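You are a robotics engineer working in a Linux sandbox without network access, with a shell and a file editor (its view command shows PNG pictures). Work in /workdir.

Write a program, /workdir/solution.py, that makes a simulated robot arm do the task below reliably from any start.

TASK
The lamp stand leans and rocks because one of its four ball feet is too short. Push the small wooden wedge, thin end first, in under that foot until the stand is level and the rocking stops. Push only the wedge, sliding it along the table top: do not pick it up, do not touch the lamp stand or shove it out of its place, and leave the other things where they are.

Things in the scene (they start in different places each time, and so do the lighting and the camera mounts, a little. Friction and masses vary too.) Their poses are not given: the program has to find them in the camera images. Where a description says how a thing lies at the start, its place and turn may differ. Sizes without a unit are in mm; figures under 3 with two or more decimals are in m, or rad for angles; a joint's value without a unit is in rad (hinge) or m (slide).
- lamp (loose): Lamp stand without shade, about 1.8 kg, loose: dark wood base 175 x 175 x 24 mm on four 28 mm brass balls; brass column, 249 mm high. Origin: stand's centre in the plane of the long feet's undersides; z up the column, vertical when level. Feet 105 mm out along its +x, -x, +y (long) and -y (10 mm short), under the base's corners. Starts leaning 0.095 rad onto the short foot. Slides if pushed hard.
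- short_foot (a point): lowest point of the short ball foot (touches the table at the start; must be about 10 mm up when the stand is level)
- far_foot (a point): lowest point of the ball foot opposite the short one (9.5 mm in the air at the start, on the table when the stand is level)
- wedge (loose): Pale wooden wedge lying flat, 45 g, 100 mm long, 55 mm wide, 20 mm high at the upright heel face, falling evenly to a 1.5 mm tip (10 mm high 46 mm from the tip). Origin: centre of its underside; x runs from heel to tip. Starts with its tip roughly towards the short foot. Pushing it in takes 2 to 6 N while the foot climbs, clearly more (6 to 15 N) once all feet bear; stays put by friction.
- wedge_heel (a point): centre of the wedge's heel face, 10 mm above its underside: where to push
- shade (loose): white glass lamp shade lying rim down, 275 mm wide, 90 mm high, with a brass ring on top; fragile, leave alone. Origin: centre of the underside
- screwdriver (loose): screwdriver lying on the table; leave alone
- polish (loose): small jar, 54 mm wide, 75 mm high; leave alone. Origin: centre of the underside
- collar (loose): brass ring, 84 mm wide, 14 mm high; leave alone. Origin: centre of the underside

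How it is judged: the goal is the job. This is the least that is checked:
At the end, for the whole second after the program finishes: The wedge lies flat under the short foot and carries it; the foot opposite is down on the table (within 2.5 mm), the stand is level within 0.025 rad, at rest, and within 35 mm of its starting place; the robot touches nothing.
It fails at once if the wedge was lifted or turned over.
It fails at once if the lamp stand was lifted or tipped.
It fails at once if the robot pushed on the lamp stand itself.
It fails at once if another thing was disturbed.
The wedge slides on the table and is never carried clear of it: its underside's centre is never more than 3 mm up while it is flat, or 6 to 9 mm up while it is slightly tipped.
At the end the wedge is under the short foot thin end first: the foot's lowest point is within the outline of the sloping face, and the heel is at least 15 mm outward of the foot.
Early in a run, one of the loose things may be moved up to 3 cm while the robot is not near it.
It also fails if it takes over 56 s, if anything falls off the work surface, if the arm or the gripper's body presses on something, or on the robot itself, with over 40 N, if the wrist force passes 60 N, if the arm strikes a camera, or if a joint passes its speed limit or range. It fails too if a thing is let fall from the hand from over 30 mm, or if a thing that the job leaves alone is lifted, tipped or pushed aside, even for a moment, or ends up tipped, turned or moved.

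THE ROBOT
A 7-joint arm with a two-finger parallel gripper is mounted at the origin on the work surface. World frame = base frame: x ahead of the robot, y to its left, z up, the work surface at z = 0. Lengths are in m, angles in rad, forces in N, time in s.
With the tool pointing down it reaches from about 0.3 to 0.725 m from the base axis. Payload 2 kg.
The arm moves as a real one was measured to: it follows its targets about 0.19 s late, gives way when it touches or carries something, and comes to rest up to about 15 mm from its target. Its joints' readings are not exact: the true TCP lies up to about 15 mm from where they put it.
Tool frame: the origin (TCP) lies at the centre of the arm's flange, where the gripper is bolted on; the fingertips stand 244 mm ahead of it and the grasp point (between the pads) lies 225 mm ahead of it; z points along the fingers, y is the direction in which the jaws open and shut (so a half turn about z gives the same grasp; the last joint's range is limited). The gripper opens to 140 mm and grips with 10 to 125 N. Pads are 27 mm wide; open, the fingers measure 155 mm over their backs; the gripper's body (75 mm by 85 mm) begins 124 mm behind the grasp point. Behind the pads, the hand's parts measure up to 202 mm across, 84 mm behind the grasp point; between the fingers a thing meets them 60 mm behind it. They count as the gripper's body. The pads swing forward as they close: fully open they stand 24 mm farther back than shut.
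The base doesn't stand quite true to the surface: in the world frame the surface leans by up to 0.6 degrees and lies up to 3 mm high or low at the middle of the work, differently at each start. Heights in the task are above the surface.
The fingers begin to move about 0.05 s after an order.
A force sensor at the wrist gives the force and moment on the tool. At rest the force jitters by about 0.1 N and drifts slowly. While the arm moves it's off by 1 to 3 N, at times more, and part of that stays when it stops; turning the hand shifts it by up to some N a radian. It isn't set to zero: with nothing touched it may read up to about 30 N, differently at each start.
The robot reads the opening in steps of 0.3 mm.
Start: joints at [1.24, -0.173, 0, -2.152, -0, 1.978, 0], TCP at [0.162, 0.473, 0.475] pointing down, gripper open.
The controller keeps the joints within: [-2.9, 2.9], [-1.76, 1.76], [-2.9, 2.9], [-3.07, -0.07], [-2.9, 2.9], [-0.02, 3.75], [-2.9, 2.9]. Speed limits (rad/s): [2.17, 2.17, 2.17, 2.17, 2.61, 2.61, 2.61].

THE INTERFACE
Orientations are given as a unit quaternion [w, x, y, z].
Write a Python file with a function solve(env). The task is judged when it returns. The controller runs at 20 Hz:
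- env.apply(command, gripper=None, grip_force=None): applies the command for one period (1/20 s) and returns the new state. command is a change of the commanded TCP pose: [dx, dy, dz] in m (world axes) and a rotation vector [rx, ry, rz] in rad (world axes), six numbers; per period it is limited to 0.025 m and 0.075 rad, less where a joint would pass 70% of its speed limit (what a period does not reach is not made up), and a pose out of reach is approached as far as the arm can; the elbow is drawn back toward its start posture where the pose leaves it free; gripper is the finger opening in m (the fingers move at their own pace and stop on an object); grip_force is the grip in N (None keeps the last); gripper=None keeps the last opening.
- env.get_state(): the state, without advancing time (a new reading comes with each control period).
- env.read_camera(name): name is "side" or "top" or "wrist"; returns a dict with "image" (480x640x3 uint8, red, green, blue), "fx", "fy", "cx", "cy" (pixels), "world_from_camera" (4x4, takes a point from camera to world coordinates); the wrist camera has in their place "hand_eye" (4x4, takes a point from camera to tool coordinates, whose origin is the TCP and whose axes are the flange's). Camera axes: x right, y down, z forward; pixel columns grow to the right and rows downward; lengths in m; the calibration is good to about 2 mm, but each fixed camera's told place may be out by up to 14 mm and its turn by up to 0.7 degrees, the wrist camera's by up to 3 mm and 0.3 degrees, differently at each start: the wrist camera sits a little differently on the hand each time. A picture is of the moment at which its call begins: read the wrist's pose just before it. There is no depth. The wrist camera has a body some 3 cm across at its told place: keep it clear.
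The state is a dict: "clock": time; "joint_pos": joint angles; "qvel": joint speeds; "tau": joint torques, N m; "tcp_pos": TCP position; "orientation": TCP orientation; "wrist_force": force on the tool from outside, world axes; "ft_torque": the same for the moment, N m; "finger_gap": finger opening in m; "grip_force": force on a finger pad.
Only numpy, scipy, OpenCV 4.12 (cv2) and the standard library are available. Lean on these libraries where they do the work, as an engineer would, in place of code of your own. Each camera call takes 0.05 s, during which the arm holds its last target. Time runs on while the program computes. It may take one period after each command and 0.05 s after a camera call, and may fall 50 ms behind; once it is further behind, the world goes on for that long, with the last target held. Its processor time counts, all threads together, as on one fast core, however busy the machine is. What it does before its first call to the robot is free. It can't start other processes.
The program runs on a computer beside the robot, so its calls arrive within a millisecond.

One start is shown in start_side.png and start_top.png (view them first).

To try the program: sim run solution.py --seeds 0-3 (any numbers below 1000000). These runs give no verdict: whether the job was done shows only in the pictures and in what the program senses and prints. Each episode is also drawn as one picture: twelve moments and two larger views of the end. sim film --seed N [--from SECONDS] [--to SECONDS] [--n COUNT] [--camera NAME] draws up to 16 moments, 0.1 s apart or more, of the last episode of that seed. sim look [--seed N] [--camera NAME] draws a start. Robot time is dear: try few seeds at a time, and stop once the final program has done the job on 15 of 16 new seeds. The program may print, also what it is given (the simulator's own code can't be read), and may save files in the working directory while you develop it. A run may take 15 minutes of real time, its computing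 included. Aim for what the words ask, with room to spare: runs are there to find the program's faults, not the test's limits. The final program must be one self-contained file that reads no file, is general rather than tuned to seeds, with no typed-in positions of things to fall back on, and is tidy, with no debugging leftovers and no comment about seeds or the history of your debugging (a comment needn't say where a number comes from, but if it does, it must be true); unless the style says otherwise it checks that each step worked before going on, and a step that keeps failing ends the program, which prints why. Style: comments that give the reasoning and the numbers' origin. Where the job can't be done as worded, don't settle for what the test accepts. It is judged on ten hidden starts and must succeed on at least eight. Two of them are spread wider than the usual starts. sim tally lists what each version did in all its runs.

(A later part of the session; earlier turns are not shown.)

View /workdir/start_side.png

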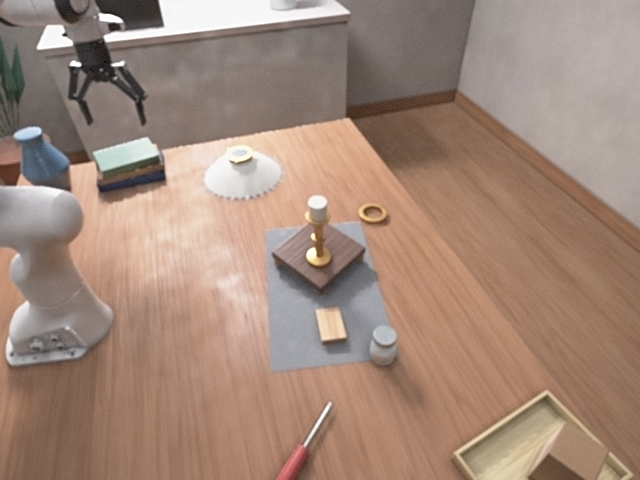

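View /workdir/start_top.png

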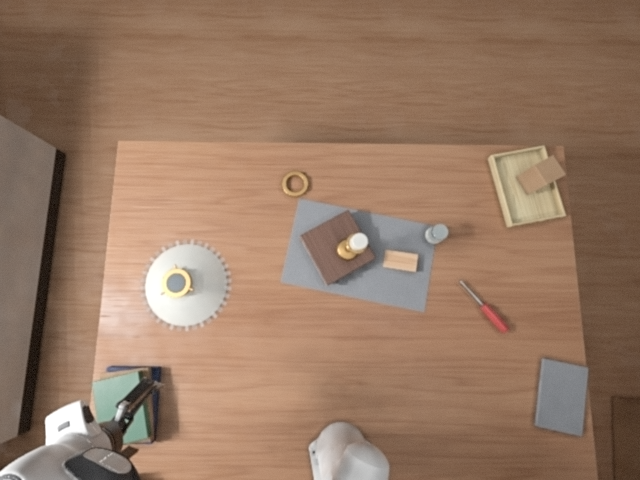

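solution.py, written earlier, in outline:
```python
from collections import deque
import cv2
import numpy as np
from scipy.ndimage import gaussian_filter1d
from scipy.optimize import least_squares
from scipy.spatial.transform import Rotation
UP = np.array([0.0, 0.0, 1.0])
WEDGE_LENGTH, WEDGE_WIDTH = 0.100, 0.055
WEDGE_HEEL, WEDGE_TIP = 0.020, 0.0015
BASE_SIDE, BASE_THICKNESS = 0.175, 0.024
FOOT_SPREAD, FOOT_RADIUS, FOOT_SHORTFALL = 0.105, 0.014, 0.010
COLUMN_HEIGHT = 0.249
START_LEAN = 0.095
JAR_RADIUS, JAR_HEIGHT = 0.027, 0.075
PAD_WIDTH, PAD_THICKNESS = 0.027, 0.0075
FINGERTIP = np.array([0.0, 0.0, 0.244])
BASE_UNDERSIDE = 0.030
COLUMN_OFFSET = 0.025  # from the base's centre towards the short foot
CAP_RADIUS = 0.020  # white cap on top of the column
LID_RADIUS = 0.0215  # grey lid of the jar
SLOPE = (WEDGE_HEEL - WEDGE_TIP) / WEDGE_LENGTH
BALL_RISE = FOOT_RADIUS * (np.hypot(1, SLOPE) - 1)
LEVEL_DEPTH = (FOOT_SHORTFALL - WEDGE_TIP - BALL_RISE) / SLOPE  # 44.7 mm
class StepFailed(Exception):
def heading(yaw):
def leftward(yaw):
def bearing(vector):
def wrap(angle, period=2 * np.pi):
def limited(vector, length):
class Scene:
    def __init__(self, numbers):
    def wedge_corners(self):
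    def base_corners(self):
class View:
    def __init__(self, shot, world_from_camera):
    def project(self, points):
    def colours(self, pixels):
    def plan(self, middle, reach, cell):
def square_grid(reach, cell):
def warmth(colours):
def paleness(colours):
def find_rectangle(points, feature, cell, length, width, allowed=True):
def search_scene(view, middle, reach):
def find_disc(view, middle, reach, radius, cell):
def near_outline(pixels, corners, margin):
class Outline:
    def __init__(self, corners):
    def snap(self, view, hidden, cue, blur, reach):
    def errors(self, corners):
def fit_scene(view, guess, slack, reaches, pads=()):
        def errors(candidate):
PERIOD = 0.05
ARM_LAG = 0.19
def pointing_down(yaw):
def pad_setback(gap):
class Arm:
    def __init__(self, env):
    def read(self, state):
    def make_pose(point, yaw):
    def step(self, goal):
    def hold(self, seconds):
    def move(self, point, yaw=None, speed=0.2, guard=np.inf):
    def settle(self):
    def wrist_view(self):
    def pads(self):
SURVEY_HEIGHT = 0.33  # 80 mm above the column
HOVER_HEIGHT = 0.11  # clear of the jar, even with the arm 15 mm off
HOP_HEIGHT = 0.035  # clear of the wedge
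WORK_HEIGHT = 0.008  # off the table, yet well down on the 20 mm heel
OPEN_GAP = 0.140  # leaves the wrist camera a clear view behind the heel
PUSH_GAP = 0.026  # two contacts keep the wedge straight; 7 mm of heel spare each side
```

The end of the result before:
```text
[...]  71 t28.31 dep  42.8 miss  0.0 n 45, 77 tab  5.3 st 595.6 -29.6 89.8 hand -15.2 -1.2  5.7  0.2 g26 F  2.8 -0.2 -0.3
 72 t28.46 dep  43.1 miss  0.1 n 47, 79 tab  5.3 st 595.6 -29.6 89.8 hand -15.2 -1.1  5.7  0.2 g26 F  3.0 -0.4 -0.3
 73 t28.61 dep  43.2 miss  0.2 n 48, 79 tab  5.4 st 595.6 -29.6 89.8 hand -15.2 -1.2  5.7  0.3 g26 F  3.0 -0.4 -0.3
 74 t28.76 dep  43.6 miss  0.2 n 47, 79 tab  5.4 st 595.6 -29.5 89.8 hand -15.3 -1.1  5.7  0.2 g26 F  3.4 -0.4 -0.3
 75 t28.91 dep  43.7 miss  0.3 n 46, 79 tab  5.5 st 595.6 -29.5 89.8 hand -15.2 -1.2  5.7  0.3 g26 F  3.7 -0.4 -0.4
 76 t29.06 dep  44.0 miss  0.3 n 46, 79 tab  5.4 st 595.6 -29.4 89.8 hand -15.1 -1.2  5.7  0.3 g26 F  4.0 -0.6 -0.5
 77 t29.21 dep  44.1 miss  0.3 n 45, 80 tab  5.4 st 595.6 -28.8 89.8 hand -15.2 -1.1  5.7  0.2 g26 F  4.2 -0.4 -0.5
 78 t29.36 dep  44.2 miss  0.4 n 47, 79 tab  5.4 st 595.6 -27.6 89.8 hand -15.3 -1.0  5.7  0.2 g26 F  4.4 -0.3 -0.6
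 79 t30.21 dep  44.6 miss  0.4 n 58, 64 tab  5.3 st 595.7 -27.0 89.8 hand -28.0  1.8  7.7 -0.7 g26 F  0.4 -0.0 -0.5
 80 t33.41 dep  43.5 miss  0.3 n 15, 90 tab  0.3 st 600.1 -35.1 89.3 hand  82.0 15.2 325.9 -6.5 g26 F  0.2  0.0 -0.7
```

```bash
cd /workdir; cat > dev/t7.py <<'E'
import sys,pickle; sys.path.insert(0,'/workdir')
from solution import *
L=pickle.load(open('dev/log_43.pkl','rb'))
cv2.imwrite('m.png',np.hstack([L['cam'][i][2]['image'][...,::-1] for i in(3,24,72)]))
for s,c in L['st']:
    if 13.3<s['clock']<21:
        R=Rotation.from_quat(s['orientation'],scalar_first=True); print(round(s['clock'],2),((s['tcp_pos']+R.apply(FINGERTIP))*1e3).round(1),s['wrist_force'].round(1))
E
python3 dev/t7.py | awk 'NR%2'; sim tally
```

View /workdir/m.png

```text
13.31 [ 607.2 -262.8    8.9] [ 6.5  8.3 -3.9]
13.46 [ 607.3 -262.8    8.9] [ 7.   7.8 -3.8]
13.56 [ 607.2 -262.8    8.9] [ 6.8  7.9 -4. ]
13.66 [ 607.3 -262.8    8.9] [ 6.7  7.9 -3.7]
13.76 [ 607.3 -262.8    8.9] [ 7.   8.  -3.7]
13.86 [ 607.2 -262.8    8.9] [ 7.1  8.  -3.8]
13.96 [ 607.3 -262.8    9. ] [ 6.9  8.2 -4.2]
14.06 [ 608.3 -263.2   11.1] [ 6.9  7.8 -5.1]
14.16 [ 611.4 -264.5   18. ] [ 6.5  7.9 -5.1]
14.26 [ 614.2 -265.5   27.8] [ 7.   8.7 -3.3]
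14.36 [ 615.3 -265.8   36.2] [ 6.   7.7 -4.1]
14.46 [ 615.5 -265.8   41.1] [ 6.5  7.3 -3.5]
14.61 [ 613.5 -264.9   42.1] [ 6.7  8.3 -3.1]
14.71 [ 611.4 -264.2   40.5] [ 6.8  8.4 -3.9]
14.81 [ 609.2 -265.6   39.4] [ 7.5  9.  -4.4]
14.91 [ 607.  -270.5   39.4] [ 5.9  8.4 -4.6]
15.01 [ 604.4 -278.7   40.1] [ 6.4  7.9 -3.9]
15.11 [ 602.8 -288.4   42.3] [ 5.9  7.1 -3.4]
15.21 [ 603.  -297.    44.4] [ 6.8  7.3 -2.4]
15.31 [ 604.7 -302.7   44.9] [ 7.   7.6 -2.9]
15.41 [ 607.1 -304.7   43.2] [ 6.9  7.2 -3.7]
15.51 [ 609.3 -303.4   40.4] [ 7.1  7.8 -4.3]
15.61 [ 610.9 -301.3   38.3] [ 7.   8.  -4.1]
15.71 [ 611.6 -300.5   37.8] [ 6.6  8.2 -4.1]
15.81 [ 612.1 -300.9   38.4] [ 6.6  8.  -4.1]
15.96 [ 612.7 -301.5   39.5] [ 6.6  8.  -4. ]
16.06 [ 612.7 -301.8   39.7] [ 6.5  8.  -4.4]
16.16 [ 612.5 -302.2   39.7] [ 6.6  8.2 -4.1]
16.26 [ 612.3 -302.5   39.7] [ 6.6  7.8 -4. ]
16.36 [ 612.2 -302.9   39.7] [ 6.6  7.6 -4.1]
16.46 [ 612.  -303.2   39.7] [ 6.7  8.1 -3.5]
16.56 [ 611.9 -303.5   39.7] [ 6.5  7.7 -4. ]
16.66 [ 611.8 -303.6   39.7] [ 6.9  7.6 -3.9]
16.76 [ 611.8 -303.6   39.7] [ 6.7  7.8 -3.8]
16.86 [ 611.8 -303.6   39.7] [ 7.   7.7 -4. ]
16.96 [ 611.8 -303.6   39.7] [ 6.9  7.6 -3.8]
17.06 [ 611.8 -303.6   39.7] [ 6.7  7.5 -3.9]
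17.16 [ 611.8 -303.6   39.7] [ 6.8  7.5 -3.7]
17.26 [ 611.8 -303.7   39.7] [ 6.9  7.5 -4. ]
17.36 [ 611.8 -303.7   39.7] [ 7.   7.6 -4. ]
17.46 [ 611.7 -303.7   39.7] [ 6.9  7.5 -3.8]
17.56 [ 611.5 -303.6   39.5] [ 6.8  7.6 -3.7]
17.66 [ 611.3 -303.5   39.2] [ 6.8  7.7 -4.1]
17.76 [ 611.  -303.4   39. ] [ 6.6  8.1 -4. ]
17.86 [ 610.7 -303.2   38.7] [ 6.8  7.8 -3.6]
17.96 [ 610.2 -302.9   38.2] [ 6.8  8.  -3.7]
18.06 [ 609.4 -302.4   37.4] [ 7.1  7.2 -4.1]
18.16 [ 608.3 -301.8   36.3] [ 6.3  7.5 -3.8]
18.26 [ 607.  -301.1   34.6] [ 6.5  7.2 -3.4]
18.36 [ 606.  -300.4   31.9] [ 7.1  7.6 -3.1]
18.46 [ 604.5 -299.5   28. ] [ 6.5  8.  -3.8]
18.56 [ 602.7 -298.6   23.5] [ 7.3  7.1 -4.2]
18.66 [ 602.  -298.3   19.4] [ 6.4  7.6 -4.5]
18.76 [ 602.6 -298.7   16.4] [ 6.6  7.6 -4.1]
18.86 [ 604.  -299.7   14.5] [ 6.5  7.8 -4. ]
18.96 [ 605.9 -301.    13. ] [ 6.2  7.6 -4.3]
19.06 [ 607.8 -302.1   11.8] [ 6.5  8.  -4.5]
19.16 [ 609.4 -302.9   10.9] [ 7.   8.1 -4.6]
19.26 [ 610.4 -303.2   10.4] [ 6.9  7.4 -4.3]
19.36 [ 610.8 -303.3   10.3] [ 6.7  8.  -3.8]
19.46 [ 611.  -303.4   10.5] [ 6.4  8.1 -4. ]
19.56 [ 611.3 -303.5   10.7] [ 6.3  8.  -3.8]
19.66 [ 611.4 -303.4   10.8] [ 6.7  8.1 -4.1]
19.76 [ 611.5 -303.3   10.8] [ 6.7  7.9 -4.1]
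19.86 [ 611.5 -303.3   10.8] [ 6.9  7.9 -4. ]
19.96 [ 611.5 -303.3   10.8] [ 6.8  8.  -3.9]
20.06 [ 611.5 -303.3   10.8] [ 6.8  8.1 -4. ]
20.16 [ 611.5 -303.3   10.8] [ 6.8  8.  -4. ]
20.26 [ 611.5 -303.3   10.8] [ 6.8  7.8 -4.2]
20.36 [ 611.5 -303.3   10.8] [ 7.   7.9 -4.4]
20.46 [ 611.5 -303.3   10.8] [ 6.6  8.  -4. ]
20.56 [ 611.5 -303.3   10.8] [ 6.9  8.2 -3.9]
20.66 [ 611.5 -303.3   10.8] [ 6.6  7.9 -4. ]
20.76 [ 611.5 -303.3   10.8] [ 6.7  8.1 -4. ]
20.91 [ 611.5 -303.3   10.8] [ 6.7  8.  -4.1]
version 1, dev/p0.py: 1 runs, on seeds 0; peak wrist force 0 N, highest fall 0 mm, largest shift of a thing to be left alone 0 mm
version 2, dev/p1.py: 2 runs, on seeds 3,45; peak wrist force 2 N, highest fall 0 mm, largest shift of a thing to be left alone 0 mm
version 3, dev/logged.py: 1 runs, on seeds 3; peak wrist force 6 N, highest fall 0 mm, largest shift of a thing to be left alone 73 mm
version 4, dev/logged.py: 1 runs, on seeds 43; peak wrist force 4 N, highest fall 0 mm, largest shift of a thing to be left alone 27 mm
The program as it stands hasn't run.
```

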